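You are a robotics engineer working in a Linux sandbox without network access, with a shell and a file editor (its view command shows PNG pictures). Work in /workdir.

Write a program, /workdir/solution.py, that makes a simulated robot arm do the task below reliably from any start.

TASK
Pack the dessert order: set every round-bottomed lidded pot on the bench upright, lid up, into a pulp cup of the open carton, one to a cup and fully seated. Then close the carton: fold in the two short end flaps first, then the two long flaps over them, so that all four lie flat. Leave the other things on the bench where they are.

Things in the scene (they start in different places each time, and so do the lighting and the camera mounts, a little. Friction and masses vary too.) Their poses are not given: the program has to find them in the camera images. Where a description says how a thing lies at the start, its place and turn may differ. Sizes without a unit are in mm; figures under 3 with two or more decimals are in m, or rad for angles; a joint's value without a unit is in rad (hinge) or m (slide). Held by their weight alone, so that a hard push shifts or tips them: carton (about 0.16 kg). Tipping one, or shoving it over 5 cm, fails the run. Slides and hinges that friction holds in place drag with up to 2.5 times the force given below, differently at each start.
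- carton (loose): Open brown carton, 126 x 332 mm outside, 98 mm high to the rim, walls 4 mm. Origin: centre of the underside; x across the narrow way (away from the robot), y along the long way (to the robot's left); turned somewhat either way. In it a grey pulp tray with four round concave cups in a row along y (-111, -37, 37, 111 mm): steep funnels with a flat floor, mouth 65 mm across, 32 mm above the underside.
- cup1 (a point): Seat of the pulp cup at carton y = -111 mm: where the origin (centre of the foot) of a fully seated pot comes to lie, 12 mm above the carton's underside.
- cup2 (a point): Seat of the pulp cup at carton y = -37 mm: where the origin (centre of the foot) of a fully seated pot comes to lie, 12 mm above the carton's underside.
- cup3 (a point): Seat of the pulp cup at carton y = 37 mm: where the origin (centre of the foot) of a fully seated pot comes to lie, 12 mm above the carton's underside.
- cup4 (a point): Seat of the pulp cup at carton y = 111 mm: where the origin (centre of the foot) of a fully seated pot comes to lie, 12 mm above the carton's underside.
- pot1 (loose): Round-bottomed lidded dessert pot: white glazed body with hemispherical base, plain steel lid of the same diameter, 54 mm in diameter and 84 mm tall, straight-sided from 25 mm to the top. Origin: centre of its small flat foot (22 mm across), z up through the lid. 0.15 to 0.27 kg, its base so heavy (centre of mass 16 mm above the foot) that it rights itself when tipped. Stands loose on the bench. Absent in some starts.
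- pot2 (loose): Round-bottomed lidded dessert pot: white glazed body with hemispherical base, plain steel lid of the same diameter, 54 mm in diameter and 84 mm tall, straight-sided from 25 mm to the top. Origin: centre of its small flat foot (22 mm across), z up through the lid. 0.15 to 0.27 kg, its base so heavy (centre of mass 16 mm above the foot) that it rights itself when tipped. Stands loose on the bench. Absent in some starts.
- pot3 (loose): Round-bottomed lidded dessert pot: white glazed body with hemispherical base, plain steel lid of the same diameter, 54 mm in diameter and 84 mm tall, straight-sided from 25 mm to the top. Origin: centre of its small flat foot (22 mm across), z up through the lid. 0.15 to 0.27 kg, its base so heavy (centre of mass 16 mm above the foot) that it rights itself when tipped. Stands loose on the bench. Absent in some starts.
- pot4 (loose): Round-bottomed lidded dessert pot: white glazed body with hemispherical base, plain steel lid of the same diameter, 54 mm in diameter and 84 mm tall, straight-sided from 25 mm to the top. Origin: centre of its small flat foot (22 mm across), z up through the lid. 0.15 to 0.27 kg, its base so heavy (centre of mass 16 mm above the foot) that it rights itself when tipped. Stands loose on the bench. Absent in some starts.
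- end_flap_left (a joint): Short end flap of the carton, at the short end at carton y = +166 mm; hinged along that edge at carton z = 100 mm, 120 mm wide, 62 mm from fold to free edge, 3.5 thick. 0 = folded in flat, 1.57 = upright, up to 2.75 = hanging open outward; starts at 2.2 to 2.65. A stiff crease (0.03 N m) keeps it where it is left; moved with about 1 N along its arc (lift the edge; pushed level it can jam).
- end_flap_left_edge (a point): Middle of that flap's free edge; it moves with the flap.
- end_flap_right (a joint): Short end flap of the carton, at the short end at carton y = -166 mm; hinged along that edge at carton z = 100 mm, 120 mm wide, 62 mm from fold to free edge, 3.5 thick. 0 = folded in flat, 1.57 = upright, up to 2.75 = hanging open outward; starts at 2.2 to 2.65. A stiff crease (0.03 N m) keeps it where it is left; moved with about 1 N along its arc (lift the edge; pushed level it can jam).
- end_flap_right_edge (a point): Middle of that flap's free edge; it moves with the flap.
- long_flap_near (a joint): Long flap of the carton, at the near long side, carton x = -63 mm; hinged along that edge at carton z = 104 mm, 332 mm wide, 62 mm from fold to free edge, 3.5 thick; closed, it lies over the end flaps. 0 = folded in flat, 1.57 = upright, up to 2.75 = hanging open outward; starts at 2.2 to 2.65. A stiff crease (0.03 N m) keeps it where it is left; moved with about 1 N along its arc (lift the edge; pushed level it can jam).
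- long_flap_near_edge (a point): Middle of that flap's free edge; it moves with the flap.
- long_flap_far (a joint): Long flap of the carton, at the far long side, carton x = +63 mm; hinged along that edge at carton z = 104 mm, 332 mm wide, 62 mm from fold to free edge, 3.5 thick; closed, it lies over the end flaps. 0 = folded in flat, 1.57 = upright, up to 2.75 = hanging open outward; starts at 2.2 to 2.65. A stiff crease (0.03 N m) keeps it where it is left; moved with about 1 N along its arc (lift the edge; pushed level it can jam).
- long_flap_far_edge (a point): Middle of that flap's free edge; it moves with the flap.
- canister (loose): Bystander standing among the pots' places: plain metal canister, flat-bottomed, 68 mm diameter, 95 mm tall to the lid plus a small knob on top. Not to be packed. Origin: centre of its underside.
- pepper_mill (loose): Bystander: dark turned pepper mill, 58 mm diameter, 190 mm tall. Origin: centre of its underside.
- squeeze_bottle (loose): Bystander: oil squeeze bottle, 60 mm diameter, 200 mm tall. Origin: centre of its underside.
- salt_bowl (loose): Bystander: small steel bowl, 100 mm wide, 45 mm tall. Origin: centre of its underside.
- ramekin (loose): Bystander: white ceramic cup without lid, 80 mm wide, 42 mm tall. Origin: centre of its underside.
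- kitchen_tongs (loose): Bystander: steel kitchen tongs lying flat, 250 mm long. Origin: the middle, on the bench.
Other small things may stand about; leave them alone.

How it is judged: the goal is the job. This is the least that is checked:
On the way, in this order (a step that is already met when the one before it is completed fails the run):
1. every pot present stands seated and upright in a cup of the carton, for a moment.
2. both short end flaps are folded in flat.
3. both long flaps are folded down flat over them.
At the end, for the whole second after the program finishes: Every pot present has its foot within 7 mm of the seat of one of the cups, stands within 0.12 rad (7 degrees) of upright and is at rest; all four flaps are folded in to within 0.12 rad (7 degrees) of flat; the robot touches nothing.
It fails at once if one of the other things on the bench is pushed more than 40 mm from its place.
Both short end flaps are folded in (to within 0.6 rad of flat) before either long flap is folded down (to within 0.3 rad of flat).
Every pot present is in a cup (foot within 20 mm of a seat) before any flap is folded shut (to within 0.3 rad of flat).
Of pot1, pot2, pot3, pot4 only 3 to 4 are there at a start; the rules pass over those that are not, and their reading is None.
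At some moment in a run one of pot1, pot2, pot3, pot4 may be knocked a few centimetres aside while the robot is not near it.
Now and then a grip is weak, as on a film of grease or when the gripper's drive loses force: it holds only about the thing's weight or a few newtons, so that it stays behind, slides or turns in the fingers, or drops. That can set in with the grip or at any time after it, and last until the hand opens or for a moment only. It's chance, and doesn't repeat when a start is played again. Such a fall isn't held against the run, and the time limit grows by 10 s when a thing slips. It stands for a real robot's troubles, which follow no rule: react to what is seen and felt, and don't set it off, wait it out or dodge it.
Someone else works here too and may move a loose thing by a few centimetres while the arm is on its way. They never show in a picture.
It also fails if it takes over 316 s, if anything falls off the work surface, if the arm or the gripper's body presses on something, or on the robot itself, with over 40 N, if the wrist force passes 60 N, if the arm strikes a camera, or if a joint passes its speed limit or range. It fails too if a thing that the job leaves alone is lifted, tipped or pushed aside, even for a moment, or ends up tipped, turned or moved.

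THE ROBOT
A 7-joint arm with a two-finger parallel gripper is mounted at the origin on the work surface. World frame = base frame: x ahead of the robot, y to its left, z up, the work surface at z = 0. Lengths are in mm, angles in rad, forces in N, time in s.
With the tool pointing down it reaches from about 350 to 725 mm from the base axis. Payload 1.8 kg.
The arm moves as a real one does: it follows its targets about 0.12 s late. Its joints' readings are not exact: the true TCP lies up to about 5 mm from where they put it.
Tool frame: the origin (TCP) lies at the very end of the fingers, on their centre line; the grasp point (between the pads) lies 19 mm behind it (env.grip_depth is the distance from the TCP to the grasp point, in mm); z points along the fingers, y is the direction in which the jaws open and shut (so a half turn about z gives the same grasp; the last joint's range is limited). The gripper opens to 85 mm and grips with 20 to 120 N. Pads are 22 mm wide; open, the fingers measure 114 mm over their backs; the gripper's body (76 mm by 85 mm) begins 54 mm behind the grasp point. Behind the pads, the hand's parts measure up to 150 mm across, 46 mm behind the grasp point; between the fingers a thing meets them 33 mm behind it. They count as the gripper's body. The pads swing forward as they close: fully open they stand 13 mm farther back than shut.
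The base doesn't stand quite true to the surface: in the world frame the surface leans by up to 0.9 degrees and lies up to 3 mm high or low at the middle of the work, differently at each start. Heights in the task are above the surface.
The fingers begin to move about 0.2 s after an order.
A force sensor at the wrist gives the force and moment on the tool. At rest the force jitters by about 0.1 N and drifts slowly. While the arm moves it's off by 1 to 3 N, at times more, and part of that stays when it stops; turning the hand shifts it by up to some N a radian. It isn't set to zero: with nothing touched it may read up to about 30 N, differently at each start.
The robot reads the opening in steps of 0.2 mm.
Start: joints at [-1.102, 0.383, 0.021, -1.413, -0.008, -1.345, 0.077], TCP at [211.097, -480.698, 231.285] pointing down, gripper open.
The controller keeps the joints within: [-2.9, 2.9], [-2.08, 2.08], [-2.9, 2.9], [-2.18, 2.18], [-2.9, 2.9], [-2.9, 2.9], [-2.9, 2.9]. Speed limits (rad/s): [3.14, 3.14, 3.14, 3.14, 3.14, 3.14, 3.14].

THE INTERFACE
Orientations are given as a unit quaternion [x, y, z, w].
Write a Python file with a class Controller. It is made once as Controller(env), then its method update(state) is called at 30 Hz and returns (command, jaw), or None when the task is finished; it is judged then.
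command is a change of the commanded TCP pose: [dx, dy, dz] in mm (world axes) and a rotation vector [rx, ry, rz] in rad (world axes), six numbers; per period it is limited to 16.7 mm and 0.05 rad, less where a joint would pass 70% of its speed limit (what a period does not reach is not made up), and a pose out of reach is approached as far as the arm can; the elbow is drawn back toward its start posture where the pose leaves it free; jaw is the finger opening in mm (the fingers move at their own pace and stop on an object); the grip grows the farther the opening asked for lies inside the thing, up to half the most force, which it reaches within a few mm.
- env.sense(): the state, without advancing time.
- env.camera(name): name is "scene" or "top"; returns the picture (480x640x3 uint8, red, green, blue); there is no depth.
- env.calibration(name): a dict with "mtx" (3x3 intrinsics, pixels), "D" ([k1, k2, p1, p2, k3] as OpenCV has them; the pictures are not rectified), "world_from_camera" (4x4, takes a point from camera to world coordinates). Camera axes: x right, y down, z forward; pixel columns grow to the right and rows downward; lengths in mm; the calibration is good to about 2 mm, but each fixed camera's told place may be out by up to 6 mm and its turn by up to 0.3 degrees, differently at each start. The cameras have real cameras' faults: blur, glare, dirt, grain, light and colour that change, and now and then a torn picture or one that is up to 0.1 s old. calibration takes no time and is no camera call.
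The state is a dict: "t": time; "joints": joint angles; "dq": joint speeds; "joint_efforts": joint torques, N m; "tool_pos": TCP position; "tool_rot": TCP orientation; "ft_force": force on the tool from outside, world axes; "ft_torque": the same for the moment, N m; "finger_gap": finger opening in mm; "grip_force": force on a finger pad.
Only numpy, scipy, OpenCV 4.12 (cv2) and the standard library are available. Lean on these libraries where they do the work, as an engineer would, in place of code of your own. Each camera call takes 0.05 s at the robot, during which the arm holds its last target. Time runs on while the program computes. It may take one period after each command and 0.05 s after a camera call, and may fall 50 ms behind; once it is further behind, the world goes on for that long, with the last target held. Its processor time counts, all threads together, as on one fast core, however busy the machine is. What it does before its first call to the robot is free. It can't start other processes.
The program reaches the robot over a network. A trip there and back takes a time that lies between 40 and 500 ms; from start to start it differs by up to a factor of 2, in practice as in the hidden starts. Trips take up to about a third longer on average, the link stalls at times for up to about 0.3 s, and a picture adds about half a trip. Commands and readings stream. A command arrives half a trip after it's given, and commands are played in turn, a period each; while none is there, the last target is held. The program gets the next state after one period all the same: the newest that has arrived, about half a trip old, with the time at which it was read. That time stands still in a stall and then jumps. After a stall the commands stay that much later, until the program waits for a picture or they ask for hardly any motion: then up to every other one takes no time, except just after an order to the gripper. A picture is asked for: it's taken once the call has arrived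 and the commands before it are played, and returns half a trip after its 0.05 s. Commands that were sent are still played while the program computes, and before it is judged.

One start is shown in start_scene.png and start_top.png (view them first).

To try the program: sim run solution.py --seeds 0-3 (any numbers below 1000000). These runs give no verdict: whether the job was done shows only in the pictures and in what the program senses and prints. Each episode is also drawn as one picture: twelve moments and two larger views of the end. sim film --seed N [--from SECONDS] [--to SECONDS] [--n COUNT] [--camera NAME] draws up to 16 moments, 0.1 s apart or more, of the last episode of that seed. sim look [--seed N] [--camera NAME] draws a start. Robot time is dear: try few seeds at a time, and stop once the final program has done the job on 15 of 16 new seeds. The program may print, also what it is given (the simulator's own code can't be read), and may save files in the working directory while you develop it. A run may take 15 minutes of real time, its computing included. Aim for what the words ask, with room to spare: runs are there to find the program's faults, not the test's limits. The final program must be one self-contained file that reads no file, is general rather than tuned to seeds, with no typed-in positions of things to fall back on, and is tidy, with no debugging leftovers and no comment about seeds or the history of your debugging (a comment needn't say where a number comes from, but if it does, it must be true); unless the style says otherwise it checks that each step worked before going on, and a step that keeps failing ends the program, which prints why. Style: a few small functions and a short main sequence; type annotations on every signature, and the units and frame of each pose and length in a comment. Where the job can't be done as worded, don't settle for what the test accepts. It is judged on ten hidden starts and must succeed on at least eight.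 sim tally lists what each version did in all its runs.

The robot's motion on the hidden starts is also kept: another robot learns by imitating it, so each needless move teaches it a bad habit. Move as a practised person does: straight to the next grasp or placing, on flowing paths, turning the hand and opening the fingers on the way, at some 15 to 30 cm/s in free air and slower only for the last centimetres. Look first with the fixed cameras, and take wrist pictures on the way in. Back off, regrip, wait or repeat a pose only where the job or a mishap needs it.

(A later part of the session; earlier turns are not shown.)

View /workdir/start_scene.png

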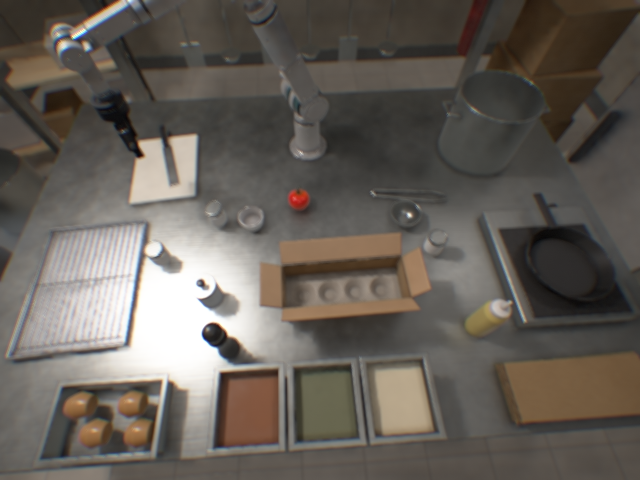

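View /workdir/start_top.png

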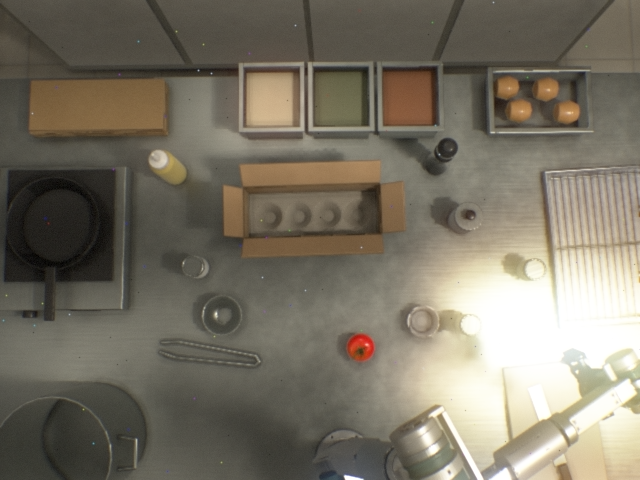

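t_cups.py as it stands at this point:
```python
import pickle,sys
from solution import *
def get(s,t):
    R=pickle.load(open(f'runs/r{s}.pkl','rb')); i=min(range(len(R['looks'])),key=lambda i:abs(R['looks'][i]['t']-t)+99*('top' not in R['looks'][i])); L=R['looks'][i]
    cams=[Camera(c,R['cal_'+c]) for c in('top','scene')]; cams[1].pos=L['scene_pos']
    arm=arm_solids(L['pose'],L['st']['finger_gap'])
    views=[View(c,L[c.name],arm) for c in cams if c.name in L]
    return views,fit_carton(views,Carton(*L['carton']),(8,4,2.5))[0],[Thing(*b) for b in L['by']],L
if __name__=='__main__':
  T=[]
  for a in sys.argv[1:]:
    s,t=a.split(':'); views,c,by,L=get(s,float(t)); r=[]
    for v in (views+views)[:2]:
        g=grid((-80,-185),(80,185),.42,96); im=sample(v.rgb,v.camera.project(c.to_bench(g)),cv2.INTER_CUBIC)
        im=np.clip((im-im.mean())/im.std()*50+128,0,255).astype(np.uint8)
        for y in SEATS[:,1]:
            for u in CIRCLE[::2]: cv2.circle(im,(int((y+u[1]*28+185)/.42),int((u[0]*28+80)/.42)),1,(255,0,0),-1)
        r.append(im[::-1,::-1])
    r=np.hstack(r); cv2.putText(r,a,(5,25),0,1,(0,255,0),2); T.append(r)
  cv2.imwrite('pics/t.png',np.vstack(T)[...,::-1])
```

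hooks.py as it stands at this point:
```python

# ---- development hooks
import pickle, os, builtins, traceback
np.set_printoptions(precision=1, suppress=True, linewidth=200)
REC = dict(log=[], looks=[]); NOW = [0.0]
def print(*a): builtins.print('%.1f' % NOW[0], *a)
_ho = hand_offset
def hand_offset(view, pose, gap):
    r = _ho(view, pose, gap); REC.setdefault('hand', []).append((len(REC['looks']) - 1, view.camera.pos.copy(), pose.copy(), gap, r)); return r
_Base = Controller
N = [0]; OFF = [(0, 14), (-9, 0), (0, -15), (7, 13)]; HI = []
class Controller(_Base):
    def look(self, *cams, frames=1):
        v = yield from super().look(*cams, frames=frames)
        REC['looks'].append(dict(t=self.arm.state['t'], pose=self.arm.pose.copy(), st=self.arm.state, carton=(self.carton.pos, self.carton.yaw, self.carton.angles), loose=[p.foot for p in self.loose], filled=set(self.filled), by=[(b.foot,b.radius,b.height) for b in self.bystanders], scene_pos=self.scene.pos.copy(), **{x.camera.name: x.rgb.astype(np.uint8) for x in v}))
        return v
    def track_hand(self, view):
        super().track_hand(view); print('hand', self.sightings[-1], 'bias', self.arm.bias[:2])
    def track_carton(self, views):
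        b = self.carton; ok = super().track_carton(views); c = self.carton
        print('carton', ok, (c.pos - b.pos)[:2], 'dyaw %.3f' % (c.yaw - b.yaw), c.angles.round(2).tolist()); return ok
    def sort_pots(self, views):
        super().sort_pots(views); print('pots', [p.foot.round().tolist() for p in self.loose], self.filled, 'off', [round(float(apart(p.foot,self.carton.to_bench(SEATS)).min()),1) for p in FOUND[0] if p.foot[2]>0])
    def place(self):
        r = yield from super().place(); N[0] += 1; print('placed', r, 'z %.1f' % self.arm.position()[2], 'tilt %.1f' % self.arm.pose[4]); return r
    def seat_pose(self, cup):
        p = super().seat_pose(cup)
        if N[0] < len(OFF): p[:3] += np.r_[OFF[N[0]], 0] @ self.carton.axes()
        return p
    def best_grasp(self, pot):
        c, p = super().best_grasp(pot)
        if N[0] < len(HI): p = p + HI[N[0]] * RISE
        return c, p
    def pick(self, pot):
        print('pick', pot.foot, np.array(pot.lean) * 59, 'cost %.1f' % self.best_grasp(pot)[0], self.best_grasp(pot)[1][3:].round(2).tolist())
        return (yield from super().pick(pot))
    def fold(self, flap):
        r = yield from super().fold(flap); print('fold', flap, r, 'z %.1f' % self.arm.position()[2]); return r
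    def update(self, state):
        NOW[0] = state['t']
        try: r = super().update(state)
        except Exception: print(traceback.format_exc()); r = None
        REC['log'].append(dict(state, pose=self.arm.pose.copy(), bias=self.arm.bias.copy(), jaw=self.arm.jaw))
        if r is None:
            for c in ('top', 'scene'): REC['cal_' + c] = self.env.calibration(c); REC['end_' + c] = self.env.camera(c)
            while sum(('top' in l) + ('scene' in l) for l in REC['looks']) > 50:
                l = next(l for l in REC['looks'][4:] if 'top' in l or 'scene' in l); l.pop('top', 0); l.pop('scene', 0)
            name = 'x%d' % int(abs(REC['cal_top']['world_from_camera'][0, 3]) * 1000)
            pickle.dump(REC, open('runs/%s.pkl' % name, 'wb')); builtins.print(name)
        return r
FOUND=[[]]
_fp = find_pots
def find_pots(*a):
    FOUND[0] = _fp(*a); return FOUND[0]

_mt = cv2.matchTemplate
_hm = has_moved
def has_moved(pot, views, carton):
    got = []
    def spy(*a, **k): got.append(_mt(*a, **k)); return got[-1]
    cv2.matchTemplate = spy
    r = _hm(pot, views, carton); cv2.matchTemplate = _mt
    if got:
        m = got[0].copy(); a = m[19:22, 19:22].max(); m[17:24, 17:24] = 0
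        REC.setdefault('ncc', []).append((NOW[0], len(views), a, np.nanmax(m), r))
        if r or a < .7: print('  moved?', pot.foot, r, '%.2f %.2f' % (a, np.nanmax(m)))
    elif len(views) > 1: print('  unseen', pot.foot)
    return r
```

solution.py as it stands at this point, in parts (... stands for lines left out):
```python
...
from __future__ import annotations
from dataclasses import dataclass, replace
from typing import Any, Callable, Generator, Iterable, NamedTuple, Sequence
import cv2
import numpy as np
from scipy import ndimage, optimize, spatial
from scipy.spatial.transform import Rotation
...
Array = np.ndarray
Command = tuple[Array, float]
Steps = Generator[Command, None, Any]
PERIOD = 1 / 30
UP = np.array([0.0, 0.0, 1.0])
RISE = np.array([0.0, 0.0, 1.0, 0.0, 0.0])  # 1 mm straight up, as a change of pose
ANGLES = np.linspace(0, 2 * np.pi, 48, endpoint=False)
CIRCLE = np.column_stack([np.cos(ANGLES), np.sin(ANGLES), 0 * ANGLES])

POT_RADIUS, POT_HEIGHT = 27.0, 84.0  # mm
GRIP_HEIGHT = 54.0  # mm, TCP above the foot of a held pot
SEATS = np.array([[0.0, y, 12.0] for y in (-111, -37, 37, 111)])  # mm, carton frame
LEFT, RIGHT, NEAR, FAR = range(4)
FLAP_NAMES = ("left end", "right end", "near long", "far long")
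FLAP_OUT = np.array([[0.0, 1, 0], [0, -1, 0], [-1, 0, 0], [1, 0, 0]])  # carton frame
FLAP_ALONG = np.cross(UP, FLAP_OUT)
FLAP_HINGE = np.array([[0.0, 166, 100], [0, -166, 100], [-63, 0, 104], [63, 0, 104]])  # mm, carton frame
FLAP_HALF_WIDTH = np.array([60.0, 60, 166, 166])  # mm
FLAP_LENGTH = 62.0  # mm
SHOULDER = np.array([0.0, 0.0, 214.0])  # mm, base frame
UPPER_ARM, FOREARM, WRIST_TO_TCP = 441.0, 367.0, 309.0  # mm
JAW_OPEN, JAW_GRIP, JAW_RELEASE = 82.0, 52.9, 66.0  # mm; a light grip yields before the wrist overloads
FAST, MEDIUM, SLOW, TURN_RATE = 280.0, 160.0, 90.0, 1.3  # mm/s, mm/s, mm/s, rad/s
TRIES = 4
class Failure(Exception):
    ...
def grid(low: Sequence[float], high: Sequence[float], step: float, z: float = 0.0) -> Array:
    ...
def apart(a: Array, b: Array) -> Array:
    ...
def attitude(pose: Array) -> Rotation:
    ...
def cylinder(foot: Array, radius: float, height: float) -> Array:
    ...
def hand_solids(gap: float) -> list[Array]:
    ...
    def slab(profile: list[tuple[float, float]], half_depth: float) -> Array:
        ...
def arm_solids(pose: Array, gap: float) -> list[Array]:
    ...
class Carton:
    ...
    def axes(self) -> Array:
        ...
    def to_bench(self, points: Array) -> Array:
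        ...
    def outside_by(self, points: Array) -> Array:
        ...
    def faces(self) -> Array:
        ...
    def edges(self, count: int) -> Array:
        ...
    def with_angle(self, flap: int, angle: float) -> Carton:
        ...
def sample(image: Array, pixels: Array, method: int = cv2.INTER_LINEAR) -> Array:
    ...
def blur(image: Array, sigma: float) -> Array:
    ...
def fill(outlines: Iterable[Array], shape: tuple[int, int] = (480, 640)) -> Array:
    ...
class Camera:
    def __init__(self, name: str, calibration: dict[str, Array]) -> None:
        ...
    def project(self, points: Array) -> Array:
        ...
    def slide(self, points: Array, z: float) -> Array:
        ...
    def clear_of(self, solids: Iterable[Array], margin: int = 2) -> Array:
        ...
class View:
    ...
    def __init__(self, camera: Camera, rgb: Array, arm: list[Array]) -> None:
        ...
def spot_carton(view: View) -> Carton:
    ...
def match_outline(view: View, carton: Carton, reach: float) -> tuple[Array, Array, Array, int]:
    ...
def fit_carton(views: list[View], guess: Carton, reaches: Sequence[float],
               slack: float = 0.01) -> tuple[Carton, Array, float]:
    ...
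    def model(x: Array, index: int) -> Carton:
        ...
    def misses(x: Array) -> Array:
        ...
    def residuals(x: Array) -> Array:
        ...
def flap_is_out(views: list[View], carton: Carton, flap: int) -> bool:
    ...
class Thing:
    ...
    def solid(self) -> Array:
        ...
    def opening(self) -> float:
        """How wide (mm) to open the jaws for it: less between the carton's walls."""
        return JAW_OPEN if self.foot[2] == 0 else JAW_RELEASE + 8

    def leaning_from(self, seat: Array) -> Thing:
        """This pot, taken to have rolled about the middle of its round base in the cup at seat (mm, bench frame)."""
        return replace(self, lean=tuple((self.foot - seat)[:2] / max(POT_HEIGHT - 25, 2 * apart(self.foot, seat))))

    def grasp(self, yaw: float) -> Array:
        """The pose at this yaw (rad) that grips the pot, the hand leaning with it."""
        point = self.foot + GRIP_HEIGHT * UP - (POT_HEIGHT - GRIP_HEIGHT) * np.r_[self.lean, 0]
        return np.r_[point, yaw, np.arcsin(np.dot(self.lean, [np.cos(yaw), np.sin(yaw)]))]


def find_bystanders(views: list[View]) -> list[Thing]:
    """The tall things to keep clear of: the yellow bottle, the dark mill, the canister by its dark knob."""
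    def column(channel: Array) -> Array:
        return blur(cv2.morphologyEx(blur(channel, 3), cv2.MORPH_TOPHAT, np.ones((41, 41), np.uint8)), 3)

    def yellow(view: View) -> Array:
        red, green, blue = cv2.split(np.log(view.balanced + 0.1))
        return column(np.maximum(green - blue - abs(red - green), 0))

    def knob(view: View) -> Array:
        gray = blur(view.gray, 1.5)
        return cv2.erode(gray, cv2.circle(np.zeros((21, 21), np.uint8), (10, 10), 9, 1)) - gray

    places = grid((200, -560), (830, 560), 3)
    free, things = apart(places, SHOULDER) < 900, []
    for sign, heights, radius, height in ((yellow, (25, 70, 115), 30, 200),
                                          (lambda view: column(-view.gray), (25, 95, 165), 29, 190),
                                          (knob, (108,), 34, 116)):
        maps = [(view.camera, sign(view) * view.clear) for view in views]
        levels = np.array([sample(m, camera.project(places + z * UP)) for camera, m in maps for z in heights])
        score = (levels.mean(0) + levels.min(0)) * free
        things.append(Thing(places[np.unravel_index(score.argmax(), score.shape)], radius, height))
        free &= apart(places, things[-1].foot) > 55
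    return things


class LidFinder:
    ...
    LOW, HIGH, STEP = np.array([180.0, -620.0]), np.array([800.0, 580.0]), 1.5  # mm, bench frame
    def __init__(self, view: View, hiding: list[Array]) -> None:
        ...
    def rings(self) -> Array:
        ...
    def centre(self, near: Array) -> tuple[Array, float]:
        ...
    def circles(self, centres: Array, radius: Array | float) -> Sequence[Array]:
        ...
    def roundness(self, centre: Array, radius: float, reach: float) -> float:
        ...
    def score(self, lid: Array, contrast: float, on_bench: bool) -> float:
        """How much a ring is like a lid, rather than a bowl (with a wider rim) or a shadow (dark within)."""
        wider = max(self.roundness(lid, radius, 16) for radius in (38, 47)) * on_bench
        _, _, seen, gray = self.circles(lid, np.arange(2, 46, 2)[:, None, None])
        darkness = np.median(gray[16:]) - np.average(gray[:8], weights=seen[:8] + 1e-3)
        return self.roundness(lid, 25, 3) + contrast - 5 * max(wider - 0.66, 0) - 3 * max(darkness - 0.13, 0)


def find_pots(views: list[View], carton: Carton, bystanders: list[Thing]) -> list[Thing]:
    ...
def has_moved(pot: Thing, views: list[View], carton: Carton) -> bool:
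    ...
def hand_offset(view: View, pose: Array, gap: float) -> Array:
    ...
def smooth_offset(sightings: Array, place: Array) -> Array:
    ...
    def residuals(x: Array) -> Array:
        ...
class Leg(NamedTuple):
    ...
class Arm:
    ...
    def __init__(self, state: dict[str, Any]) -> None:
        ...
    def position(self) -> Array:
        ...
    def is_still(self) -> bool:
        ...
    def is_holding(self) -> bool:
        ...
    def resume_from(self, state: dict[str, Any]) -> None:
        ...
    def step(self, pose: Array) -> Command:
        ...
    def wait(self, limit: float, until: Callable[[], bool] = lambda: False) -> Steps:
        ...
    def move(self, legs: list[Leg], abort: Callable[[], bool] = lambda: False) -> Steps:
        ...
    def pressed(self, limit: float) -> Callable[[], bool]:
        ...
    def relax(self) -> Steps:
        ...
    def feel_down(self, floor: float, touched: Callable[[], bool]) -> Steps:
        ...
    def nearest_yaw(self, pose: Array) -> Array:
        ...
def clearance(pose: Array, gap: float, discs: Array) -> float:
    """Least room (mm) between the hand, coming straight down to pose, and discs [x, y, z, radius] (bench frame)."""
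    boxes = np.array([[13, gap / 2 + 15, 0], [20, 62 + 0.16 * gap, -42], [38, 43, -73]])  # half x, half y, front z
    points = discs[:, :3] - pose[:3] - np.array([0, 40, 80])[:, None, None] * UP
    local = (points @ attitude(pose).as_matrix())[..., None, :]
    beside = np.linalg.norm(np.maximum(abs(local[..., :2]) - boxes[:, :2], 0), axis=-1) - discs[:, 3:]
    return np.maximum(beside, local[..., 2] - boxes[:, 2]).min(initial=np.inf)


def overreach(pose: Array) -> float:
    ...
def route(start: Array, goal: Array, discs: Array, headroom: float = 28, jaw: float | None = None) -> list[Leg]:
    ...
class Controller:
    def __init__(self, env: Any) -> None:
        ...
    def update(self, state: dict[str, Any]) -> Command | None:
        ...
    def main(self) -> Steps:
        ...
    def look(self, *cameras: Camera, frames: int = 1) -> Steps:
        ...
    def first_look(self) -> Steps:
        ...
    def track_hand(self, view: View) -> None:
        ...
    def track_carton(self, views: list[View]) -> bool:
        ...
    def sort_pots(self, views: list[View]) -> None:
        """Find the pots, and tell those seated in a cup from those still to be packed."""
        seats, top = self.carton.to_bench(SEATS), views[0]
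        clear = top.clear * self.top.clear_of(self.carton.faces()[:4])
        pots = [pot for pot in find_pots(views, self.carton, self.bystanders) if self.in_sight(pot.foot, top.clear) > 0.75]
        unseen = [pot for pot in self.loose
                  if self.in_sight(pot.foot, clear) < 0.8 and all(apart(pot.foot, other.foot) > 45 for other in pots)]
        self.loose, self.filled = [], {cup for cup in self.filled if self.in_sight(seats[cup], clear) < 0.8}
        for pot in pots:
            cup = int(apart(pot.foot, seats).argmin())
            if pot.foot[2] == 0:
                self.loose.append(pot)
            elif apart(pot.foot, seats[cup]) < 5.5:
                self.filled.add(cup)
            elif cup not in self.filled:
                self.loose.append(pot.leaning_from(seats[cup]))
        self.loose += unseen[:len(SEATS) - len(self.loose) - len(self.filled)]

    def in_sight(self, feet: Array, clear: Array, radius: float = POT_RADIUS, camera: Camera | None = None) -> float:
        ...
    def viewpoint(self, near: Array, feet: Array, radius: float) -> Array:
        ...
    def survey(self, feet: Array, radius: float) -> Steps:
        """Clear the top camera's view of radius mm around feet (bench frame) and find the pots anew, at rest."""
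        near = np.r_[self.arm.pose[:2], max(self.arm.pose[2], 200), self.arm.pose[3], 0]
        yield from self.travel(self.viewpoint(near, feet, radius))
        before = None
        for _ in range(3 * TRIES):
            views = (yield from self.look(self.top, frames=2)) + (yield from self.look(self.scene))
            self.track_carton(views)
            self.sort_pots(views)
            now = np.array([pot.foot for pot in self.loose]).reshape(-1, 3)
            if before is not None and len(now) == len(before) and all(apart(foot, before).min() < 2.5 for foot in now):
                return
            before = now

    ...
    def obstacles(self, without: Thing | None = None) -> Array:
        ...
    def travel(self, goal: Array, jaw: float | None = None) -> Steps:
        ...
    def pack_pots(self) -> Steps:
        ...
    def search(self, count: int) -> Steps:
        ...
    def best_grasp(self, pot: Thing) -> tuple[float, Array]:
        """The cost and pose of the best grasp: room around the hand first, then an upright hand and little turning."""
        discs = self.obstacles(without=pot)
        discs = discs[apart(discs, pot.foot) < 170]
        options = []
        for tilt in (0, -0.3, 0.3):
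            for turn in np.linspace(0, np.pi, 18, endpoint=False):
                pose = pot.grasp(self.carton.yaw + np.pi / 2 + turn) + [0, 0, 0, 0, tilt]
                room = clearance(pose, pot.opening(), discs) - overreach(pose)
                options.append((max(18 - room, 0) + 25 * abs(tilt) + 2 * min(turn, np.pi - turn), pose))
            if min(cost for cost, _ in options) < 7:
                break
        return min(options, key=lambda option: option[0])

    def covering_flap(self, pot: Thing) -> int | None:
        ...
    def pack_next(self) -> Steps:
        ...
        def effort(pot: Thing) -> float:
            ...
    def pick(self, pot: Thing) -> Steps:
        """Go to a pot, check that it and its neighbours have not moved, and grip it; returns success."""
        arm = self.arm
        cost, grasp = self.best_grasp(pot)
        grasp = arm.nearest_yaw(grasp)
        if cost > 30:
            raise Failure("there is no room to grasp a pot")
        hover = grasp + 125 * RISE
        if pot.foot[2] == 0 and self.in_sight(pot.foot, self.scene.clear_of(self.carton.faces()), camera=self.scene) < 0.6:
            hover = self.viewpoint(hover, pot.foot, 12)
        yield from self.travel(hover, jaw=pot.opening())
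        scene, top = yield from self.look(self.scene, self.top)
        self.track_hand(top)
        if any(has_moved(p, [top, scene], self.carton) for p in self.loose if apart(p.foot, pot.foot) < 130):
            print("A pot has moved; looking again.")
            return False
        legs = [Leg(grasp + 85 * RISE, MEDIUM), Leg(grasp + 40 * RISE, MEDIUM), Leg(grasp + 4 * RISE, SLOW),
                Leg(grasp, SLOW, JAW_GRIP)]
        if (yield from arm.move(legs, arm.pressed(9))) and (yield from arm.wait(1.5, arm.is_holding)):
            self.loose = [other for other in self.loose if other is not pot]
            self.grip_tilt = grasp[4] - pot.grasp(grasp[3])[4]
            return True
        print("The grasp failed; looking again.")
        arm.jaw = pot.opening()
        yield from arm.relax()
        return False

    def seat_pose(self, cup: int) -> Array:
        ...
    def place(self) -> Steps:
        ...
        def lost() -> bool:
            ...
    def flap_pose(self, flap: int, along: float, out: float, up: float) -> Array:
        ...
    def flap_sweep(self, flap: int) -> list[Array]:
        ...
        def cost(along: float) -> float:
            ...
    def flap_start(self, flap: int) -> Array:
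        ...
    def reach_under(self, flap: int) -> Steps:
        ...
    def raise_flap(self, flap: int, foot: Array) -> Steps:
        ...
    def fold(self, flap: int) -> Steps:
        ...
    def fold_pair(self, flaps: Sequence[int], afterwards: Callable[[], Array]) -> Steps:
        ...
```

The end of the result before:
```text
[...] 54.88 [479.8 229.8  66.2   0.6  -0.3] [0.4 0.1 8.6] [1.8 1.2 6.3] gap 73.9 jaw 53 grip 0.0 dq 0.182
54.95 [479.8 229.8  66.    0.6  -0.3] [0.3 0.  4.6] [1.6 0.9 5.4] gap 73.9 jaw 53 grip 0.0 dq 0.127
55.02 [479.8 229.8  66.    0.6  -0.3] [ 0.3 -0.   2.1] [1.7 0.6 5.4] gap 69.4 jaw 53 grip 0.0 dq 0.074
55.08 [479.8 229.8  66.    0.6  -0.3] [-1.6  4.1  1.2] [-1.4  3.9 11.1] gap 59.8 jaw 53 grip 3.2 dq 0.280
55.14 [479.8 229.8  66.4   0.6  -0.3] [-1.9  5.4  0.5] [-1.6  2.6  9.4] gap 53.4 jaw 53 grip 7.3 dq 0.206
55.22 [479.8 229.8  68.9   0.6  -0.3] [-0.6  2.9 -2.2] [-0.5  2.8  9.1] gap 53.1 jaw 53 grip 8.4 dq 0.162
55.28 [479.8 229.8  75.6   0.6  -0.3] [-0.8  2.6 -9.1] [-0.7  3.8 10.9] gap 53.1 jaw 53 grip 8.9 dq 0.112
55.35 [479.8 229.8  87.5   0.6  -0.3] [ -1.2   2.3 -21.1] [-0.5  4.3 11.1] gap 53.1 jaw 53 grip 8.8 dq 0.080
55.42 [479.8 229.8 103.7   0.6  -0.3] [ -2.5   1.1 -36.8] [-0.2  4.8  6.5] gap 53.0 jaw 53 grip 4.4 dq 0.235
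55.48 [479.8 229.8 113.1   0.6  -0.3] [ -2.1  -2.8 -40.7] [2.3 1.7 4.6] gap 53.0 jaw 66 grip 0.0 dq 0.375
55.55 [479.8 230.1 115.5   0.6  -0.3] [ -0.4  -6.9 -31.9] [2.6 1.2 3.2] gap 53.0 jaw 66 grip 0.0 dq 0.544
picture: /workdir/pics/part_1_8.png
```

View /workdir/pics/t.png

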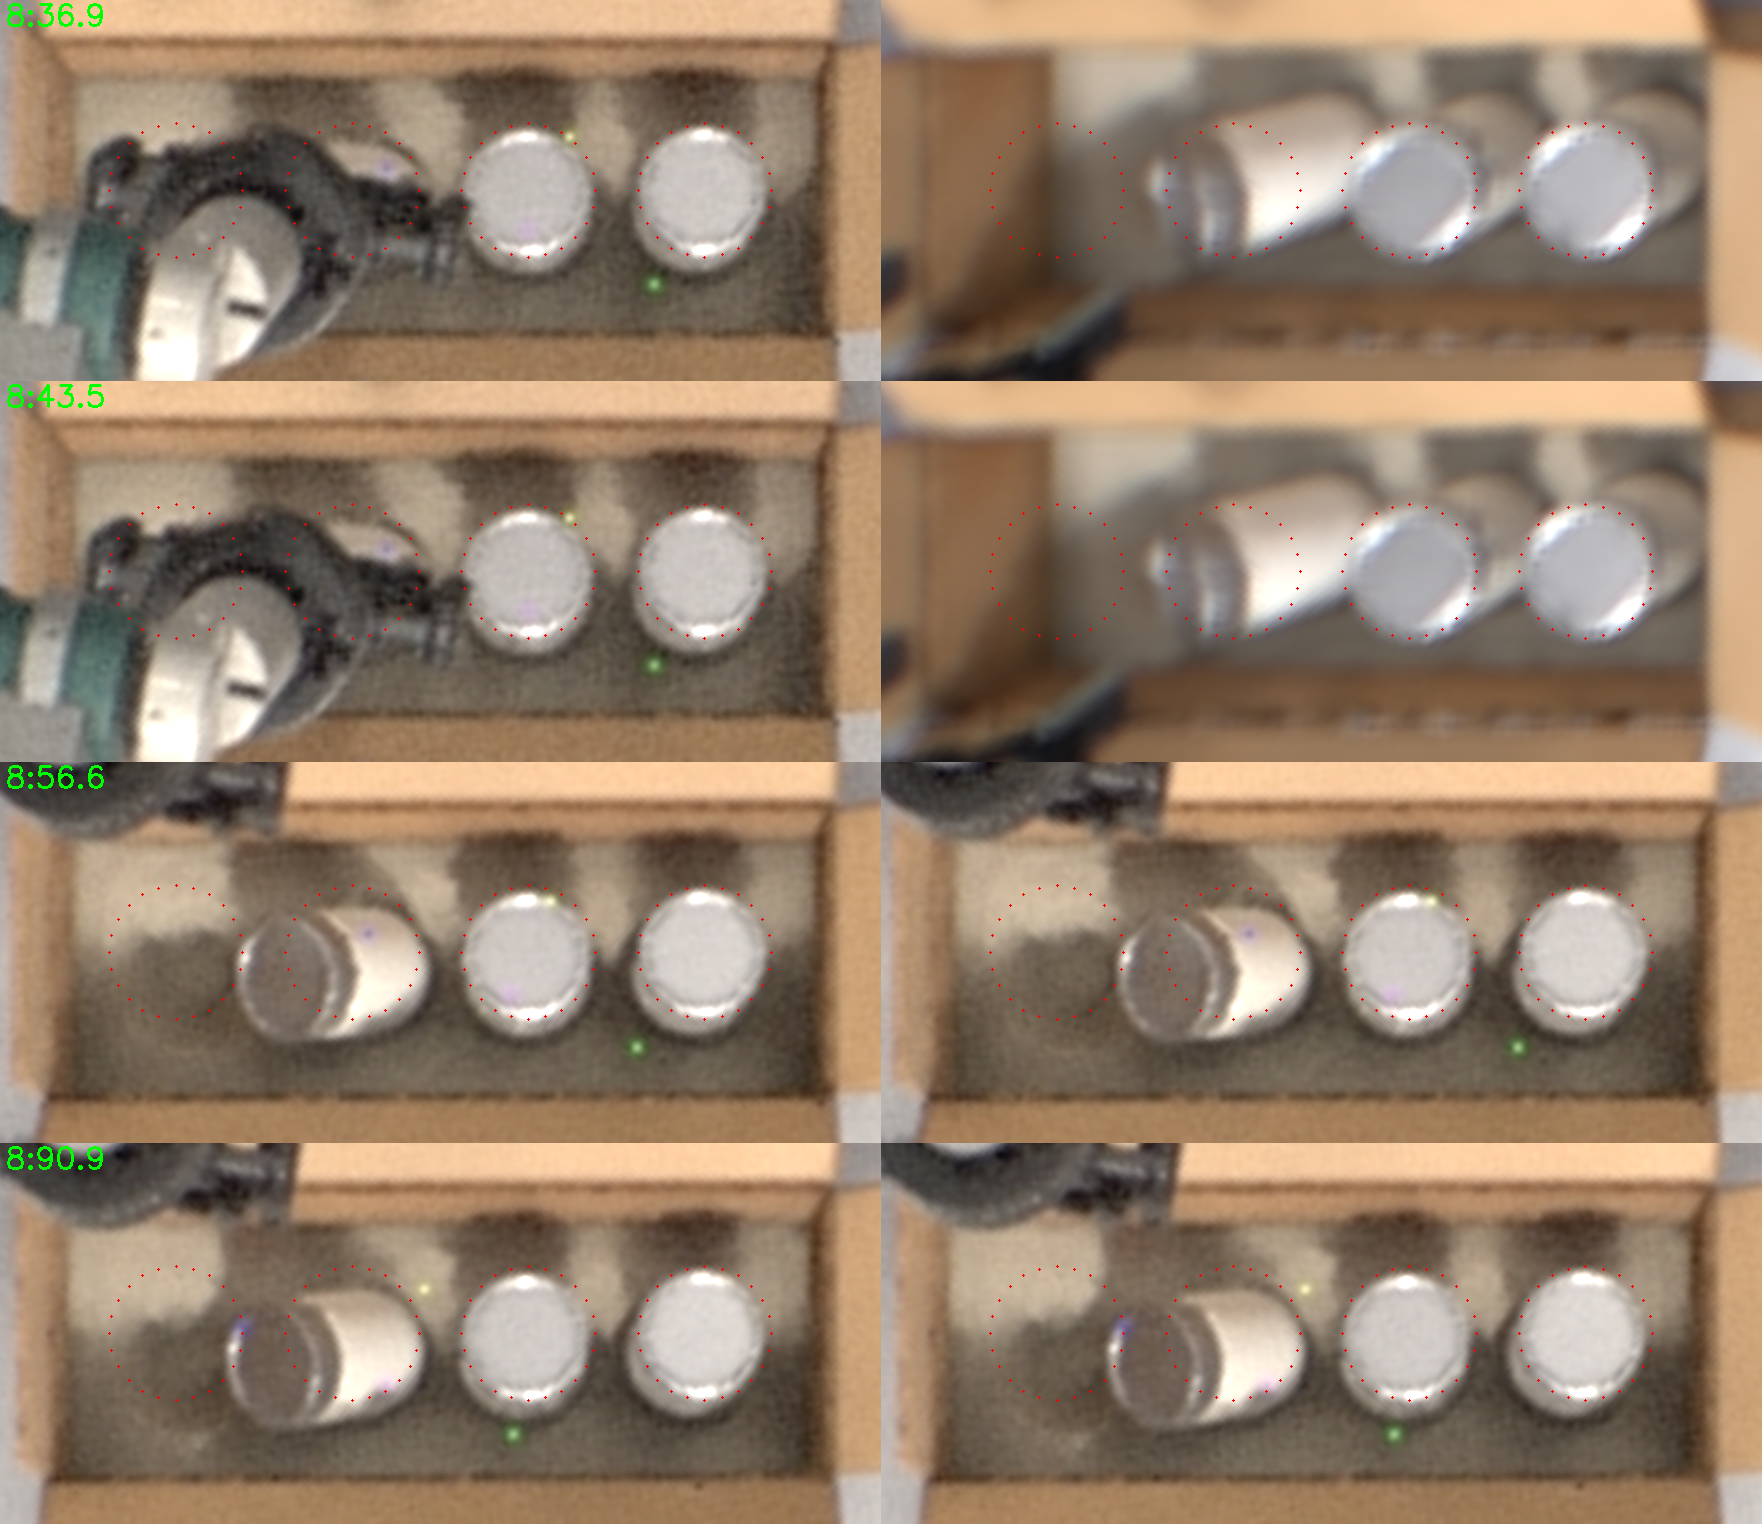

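```bash
cd /workdir && OMP_NUM_THREADS=1 python3 - <<'F'
from t_cups import *
np.set_printoptions(precision=2,suppress=True)
R=pickle.load(open('runs/r8.pkl','rb'))
cams=[Camera(c,R['cal_'+c]) for c in('top','scene')]
for L in R['looks']:
    if 'top' in L and L['t']>35:
        v=View(cams[0],L['top'],arm_solids(L['pose'],L['st']['finger_gap'])); c=Carton(*L['carton']); by=[Thing(*b) for b in L['by']]
        F=LidFinder(v,list(c.faces()[:4])+[b.solid() for b in by])
        o=[]
        for r in F.rings():
            lid,q=F.centre(r); sc=F.score(lid,q,c.outside_by(lid)>0)
            if sc>.8: o.append((lid[:2].round().tolist(),round(float(sc),2),round(float(q),2)))
        print('%.1f'%L['t'],o)
        im=L['top']
g=grid((280,280),(430,430),.3,84); cv2.imwrite('pics/t.png',np.hstack([np.clip(sample(x.astype(np.float32),cams[0].project(g),cv2.INTER_CUBIC)*1.2,0,255)[::-1,::-1,::-1] for x in (R['looks'][0]['top'],im)]))
F
```

View /workdir/pics/t.png

```text
53.6 [([206.0, -404.0], 0.9, 0.48), ([222.0, -569.0], 0.8, 0.5), ([310.0, 210.0], 0.9, 0.45), ([354.0, 358.0], 1.28, 0.46), ([398.0, 549.0], 0.89, 0.5), ([447.0, 314.0], 0.86, 0.31), ([524.0, 226.0], 1.0, 0.43), ([542.0, 170.0], 1.61, 0.78), ([562.0, 574.0], 0.85, 0.36), ([592.0, 116.0], 1.65, 0.84)]
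57.0 [([206.0, -408.0], 0.9, 0.53), ([348.0, 342.0], 0.92, 0.18), ([397.0, 549.0], 0.88, 0.46), ([442.0, 262.0], 0.92, 0.44), ([473.0, 230.0], 1.57, 0.67), ([502.0, 212.0], 0.95, 0.62), ([536.0, 576.0], 0.87, 0.37), ([548.0, 166.0], 1.73, 0.82), ([596.0, 110.0], 1.7, 0.84)]
57.6 [([206.0, -406.0], 0.9, 0.49), ([348.0, 342.0], 0.84, 0.13), ([397.0, 549.0], 0.86, 0.44), ([440.0, 264.0], 0.83, 0.38), ([473.0, 229.0], 1.53, 0.66), ([502.0, 212.0], 0.92, 0.61), ([543.0, 576.0], 0.81, 0.41), ([547.0, 166.0], 1.71, 0.8), ([598.0, 110.0], 1.69, 0.85), ([668.0, 572.0], 0.86, 0.36)]
59.3 [([206.0, -408.0], 0.89, 0.5), ([353.0, 356.0], 1.53, 0.77), ([398.0, 548.0], 0.95, 0.5), ([454.0, 308.0], 0.95, 0.33), ([548.0, 166.0], 1.62, 0.79), ([596.0, 110.0], 1.66, 0.84)]
62.7 [([206.0, -404.0], 0.9, 0.48), ([222.0, -572.0], 0.81, 0.5), ([398.0, 549.0], 0.88, 0.47), ([462.0, 305.0], 1.01, 0.65), ([478.0, 226.0], 1.49, 0.64), ([507.0, 208.0], 1.13, 0.64), ([552.0, 161.0], 1.75, 0.83), ([602.0, 106.0], 1.69, 0.85), ([619.0, 572.0], 0.8, 0.33), ([646.0, 92.0], 1.17, 0.75)]
63.3 [([206.0, -408.0], 0.86, 0.5), ([391.0, -482.0], 0.81, 0.35), ([398.0, 548.0], 0.84, 0.41), ([462.0, 305.0], 1.04, 0.63), ([478.0, 226.0], 1.53, 0.64), ([506.0, 208.0], 1.17, 0.68), ([528.0, 572.0], 0.83, 0.37), ([552.0, 161.0], 1.77, 0.85), ([602.0, 104.0], 1.69, 0.85)]
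65.2 [([206.0, -404.0], 0.9, 0.48), ([352.0, 360.0], 1.52, 0.74), ([398.0, 549.0], 0.85, 0.46), ([459.0, 304.0], 0.84, 0.25), ([552.0, 161.0], 1.65, 0.76), ([602.0, 104.0], 1.68, 0.85)]
68.4 [([206.0, -404.0], 0.93, 0.5), ([398.0, 548.0], 0.89, 0.43), ([449.0, 255.0], 0.83, 0.43), ([489.0, 224.0], 1.31, 0.49), ([514.0, 203.0], 1.24, 0.71), ([560.0, 152.0], 1.71, 0.8), ([609.0, 97.0], 1.78, 0.87), ([696.0, 531.0], 0.88, 0.36)]
69.0 [([206.0, -404.0], 0.94, 0.51), ([397.0, 549.0], 0.85, 0.45), ([450.0, 256.0], 0.92, 0.46), ([488.0, 225.0], 1.35, 0.53), ([512.0, 202.0], 1.23, 0.73), ([560.0, 154.0], 1.69, 0.8), ([609.0, 98.0], 1.7, 0.87)]
70.8 [([206.0, -404.0], 0.88, 0.46), ([352.0, 360.0], 1.56, 0.73), ([397.0, 549.0], 0.96, 0.53), ([520.0, 572.0], 0.84, 0.43), ([546.0, 204.0], 0.98, 0.34), ([560.0, 152.0], 1.63, 0.77), ([609.0, 98.0], 1.66, 0.84)]
73.9 [([206.0, -404.0], 0.9, 0.48), ([398.0, 548.0], 0.94, 0.5), ([456.0, 251.0], 0.82, 0.42), ([489.0, 214.0], 1.51, 0.58), ([490.0, 282.0], 1.13, 0.64), ([518.0, 196.0], 1.14, 0.68), ([566.0, 145.0], 1.74, 0.82), ([614.0, 90.0], 1.72, 0.88), ([620.0, 572.0], 0.91, 0.34)]
74.5 [([206.0, -404.0], 0.93, 0.51), ([398.0, 549.0], 0.92, 0.47), ([490.0, 282.0], 1.1, 0.66), ([489.0, 214.0], 1.46, 0.58), ([518.0, 196.0], 1.17, 0.65), ([537.0, -632.0], 0.82, 0.26), ([566.0, 145.0], 1.68, 0.8), ([565.0, 574.0], 0.87, 0.37), ([614.0, 90.0], 1.7, 0.88), ([614.0, 136.0], 0.92, 0.41)]
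76.2 [([202.0, -404.0], 0.87, 0.48), ([354.0, 356.0], 1.55, 0.74), ([473.0, 290.0], 0.93, 0.27), ([566.0, 146.0], 1.58, 0.76), ([614.0, 90.0], 1.68, 0.87)]
79.3 [([206.0, -404.0], 0.88, 0.45), ([398.0, 548.0], 0.9, 0.46), ([482.0, 287.0], 1.1, 0.64), ([488.0, 572.0], 0.86, 0.32), ([495.0, 208.0], 1.4, 0.55), ([524.0, 190.0], 0.94, 0.58), ([554.0, 572.0], 0.82, 0.37), ([571.0, 140.0], 1.65, 0.83), ([620.0, 84.0], 1.73, 0.86)]
79.9 [([206.0, -404.0], 0.9, 0.48), ([222.0, -572.0], 0.84, 0.53), ([398.0, 548.0], 0.83, 0.44), ([464.0, 240.0], 0.82, 0.43), ([496.0, 208.0], 1.37, 0.55), ([524.0, 190.0], 1.06, 0.63), ([571.0, 140.0], 1.66, 0.83), ([620.0, 84.0], 1.72, 0.87)]
81.7 [([206.0, -404.0], 0.95, 0.52), ([351.0, 360.0], 1.61, 0.75), ([479.0, 284.0], 0.84, 0.27), ([571.0, 139.0], 1.56, 0.77), ([592.0, 574.0], 0.86, 0.34), ([620.0, 84.0], 1.65, 0.84), ([696.0, 530.0], 0.81, 0.4)]
85.0 [([206.0, -404.0], 0.91, 0.48), ([401.0, 548.0], 0.87, 0.46), ([470.0, 237.0], 0.89, 0.43), ([500.0, 201.0], 1.52, 0.59), ([530.0, 184.0], 1.04, 0.58), ([574.0, 136.0], 1.7, 0.84), ([601.0, 572.0], 0.87, 0.38), ([624.0, 80.0], 1.73, 0.89)]
85.6 [([206.0, -404.0], 0.91, 0.48), ([397.0, 549.0], 0.9, 0.46), ([500.0, 201.0], 1.53, 0.61), ([530.0, 184.0], 1.05, 0.58), ([532.0, 574.0], 0.93, 0.36), ([574.0, 136.0], 1.67, 0.81), ([624.0, 80.0], 1.72, 0.88)]
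86.2 [([204.0, -408.0], 0.89, 0.47), ([398.0, 548.0], 0.85, 0.45), ([466.0, 236.0], 0.94, 0.36), ([500.0, 201.0], 1.55, 0.62), ([530.0, 184.0], 1.04, 0.57), ([574.0, 136.0], 1.66, 0.82), ([566.0, 572.0], 0.83, 0.36), ([624.0, 80.0], 1.7, 0.89)]
87.9 [([206.0, -404.0], 0.89, 0.46), ([354.0, 356.0], 1.58, 0.75), ([482.0, 280.0], 0.94, 0.35), ([574.0, 134.0], 1.66, 0.79), ([624.0, 80.0], 1.67, 0.86), ([627.0, 572.0], 0.84, 0.25)]
91.4 [([206.0, -404.0], 0.9, 0.47), ([397.0, 549.0], 0.9, 0.49), ([509.0, 264.0], 1.09, 0.63), ([507.0, 196.0], 1.49, 0.61), ([536.0, 178.0], 1.13, 0.63), ([583.0, 127.0], 1.6, 0.8), ([632.0, 72.0], 1.7, 0.88), ([725.0, 33.0], 0.82, 0.36)]
92.0 [([206.0, -404.0], 0.92, 0.49), ([398.0, 549.0], 0.86, 0.46), ([476.0, 228.0], 0.89, 0.42), ([489.0, 572.0], 0.86, 0.4), ([510.0, 264.0], 1.0, 0.63), ([508.0, 198.0], 1.55, 0.64), ([536.0, 178.0], 1.13, 0.64), ([583.0, 127.0], 1.61, 0.81), ([632.0, 71.0], 1.73, 0.88)]
[ WARN:0@8.212] global loadsave.cpp:1063 imwrite_ Unsupported depth image for selected encoder is fallbacked to CV_8U.
```

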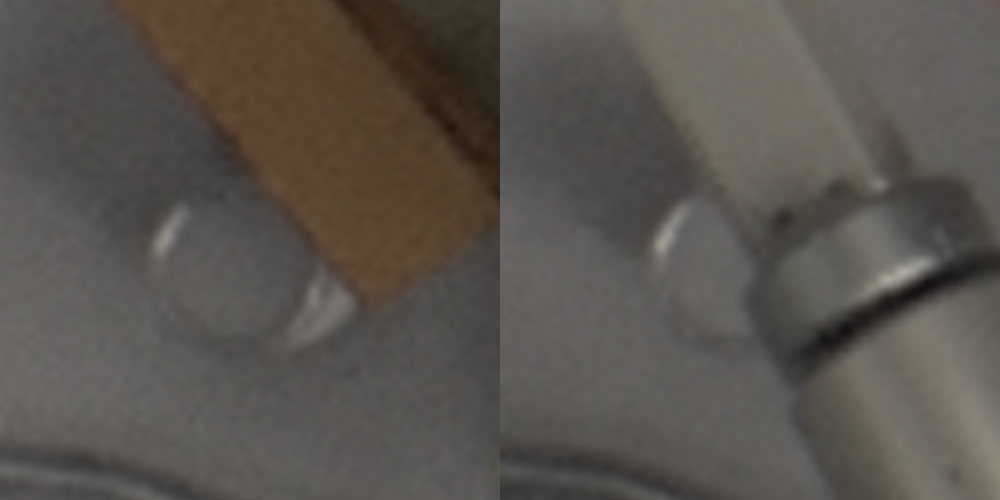

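```bash
cd /workdir && cat > ed.py <<'F'
s=open('solution.py').read()
def rep(a,b):
    global s
    assert s.count(a)==1,(s.count(a),a)
    s=s.replace(a,b)
a=s.index("    def grasp(self"); b=s.index("def find_bystanders")
s=s[:a]+'''    def grasp(self, yaw: float) -> tuple[Array, float]:
        """The pose at this yaw (rad) that grips the pot, the hand leaning with it, and the lean left between the jaws."""
        ahead, jaws = np.array([[np.cos(yaw), np.sin(yaw), 0], [-np.sin(yaw), np.cos(yaw), 0]])
        axis = np.r_[self.lean, np.sqrt(1 - np.dot(self.lean, self.lean))]
        tilt, skew = np.arctan2(axis @ ahead, axis[2]), axis @ jaws
        lid = self.foot + (POT_HEIGHT - LID_TO_PIVOT * (1 - axis[2])) * UP
        depth = POT_HEIGHT - GRIP_HEIGHT + 20 * abs(skew)
        return np.r_[lid - depth * (np.sin(tilt) * ahead + np.cos(tilt) * UP) - 15 * skew * jaws, yaw, tilt], abs(skew)


'''+s[b:]
rep("max(POT_HEIGHT - 25, 2 * apart(self.foot, seat))","max(LID_TO_PIVOT, 1.5 * apart(self.foot, seat))")
rep('''GRIP_HEIGHT = 54.0 ''','''LID_TO_PIVOT = 59.0  # mm, from the lid down to the middle of the round base
GRIP_HEIGHT = 54.0 ''')
rep('''                pose = pot.grasp(self.carton.yaw + np.pi / 2 + turn) + [0, 0, 0, 0, tilt]
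''','''                pose, skew = pot.grasp(self.carton.yaw + np.pi / 2 + turn)
                pose[4] += tilt
''')
rep("25 * abs(tilt) + 2 * min","25 * abs(tilt) + 30 * skew + 2 * min")
rep("pot.grasp(grasp[3])[4]","pot.grasp(grasp[3])[0][4]")
rep("0.16 * gap, -42]","0.16 * gap, -48]")
rep("top.clear) > 0.75]","top.clear) > 0.85]")
rep("self.in_sight(pot.foot, clear) < 0.8 and","self.in_sight(pot.foot, clear) < 0.9 and")
rep("self.in_sight(seats[cup], clear) < 0.8}","self.in_sight(seats[cup], clear) < 0.9}")
rep("before).min() < 2.5","before).min() < 3.5")
rep('''"""How much a ring is like a lid, rather than a bowl (with a wider rim) or a shadow (dark within)."""
        wider = max(self.roundness(lid, radius, 16) for radius in (38, 47)) * on_bench
''','''"""How much a ring is like a lid, rather than a bowl (with a wider rim), a cup or a shadow (dark within)."""
        rival = 5 * max(max(self.roundness(lid, radius, 16) for radius in (38, 47)) - 0.66, 0) if on_bench else 0.1
''')
rep("contrast - 5 * max(wider - 0.66, 0) - 3","contrast - rival - 3")
rep("if cost > 30:","if cost > 35:")
open('solution.py','w').write(s)
s=open('hooks.py').read()
s=s.replace("OFF = [(0, 14), (-9, 0), (0, -15), (7, 13)]","OFF = [(0, 0), (0, 0), (0, -15), (0, 0), (-13, 5)]")
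open('hooks.py','w').write(s)
F
python3 ed.py; OMP_NUM_THREADS=1 python3 - <<'F'
from t_cups import *
np.set_printoptions(precision=2,suppress=True)
class E:
    def __init__(s,d): s.d=d
    def sense(s): return dict(tool_pos=np.array([550,0,200.]),tool_rot=Rotation.from_euler('xyz',[np.pi,0,1.57]).as_quat())
    def calibration(s,c): return s.d['cal_'+c]
R=pickle.load(open('runs/r8.pkl','rb')); L=R['looks'][3]
C=Controller(E(R)); C.carton=Carton(np.array([550,100,0.]),0.,np.full(4,2.4)); 
for filled,cup in (({0,1},2),({0,1,3},2),({0,1,2},3)):
  C.filled=filled
  for d in ((0,8),(8,0),(0,27),(0,-15),(15,0),(-25,0),(13,20),(20,20)):
    seat=C.carton.to_bench(SEATS[cup]); p=Thing(seat+np.r_[d,0]).leaning_from(seat); C.loose=[p]
    c,g=C.best_grasp(p); print(filled,d,round(c,1),g-np.r_[seat[:2],0,0,0])
F
```

```text
{0, 1} (0, 8) 10.3 [ 0.    3.93 65.73  1.57  0.14]
{0, 1} (8, 0) 16.3 [ 5.37  1.03 63.18  2.09 -0.07]
{0, 1} (0, 27) 20.0 [ 0.   13.27 62.79  1.57  0.48]
{0, 1} (0, -15) 12.2 [ 0.   -7.37 65.05  1.57 -0.26]
{0, 1} (15, 0) 20.9 [ 7.4  -1.38 63.25  3.49 -0.24]
{0, 1} (-25, 0) 23.1 [-12.29   0.    63.27   3.14   0.44]
{0, 1} (13, 20) 21.7 [ 6.58  9.52 63.13  4.19 -0.42]
{0, 1} (20, 20) 22.6 [10.05  9.11 61.69  4.01 -0.5 ]
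{0, 1, 3} (0, 8) 10.3 [ 0.    3.93 65.73  1.57  0.14]
{0, 1, 3} (8, 0) 16.3 [ 5.37  1.03 63.18  2.09 -0.07]
{0, 1, 3} (0, 27) 23.2 [ 0.   13.27 62.79  1.57  0.18]
{0, 1, 3} (0, -15) 12.2 [ 0.   -7.37 65.05  1.57 -0.26]
{0, 1, 3} (15, 0) 23.3 [ 9.13 -2.45 60.64  4.01 -0.17]
{0, 1, 3} (-25, 0) 23.1 [-12.29   0.    63.27   3.14   0.44]
{0, 1, 3} (13, 20) 24.9 [ 6.58  9.52 63.13  4.19 -0.42]
{0, 1, 3} (20, 20) 30.2 [14.92  6.75 54.47  1.57  0.37]
{0, 1, 2} (0, 8) 9.9 [ 0.    3.93 65.73  1.57  0.14]
{0, 1, 2} (8, 0) 16.3 [ 5.   -1.15 63.5   4.01 -0.09]
{0, 1, 2} (0, 27) 20.0 [ 0.   13.27 62.79  1.57  0.48]
{0, 1, 2} (0, -15) 13.1 [ 0.   -7.37 65.05  1.57 -0.26]
{0, 1, 2} (15, 0) 22.5 [ 9.13 -2.45 60.64  4.01 -0.17]
{0, 1, 2} (-25, 0) 23.1 [-12.29   0.    63.27   3.14   0.44]
{0, 1, 2} (13, 20) 21.7 [ 6.58  9.52 63.13  4.19 -0.42]
{0, 1, 2} (20, 20) 22.6 [10.05  9.11 61.69  4.01 -0.5 ]
```

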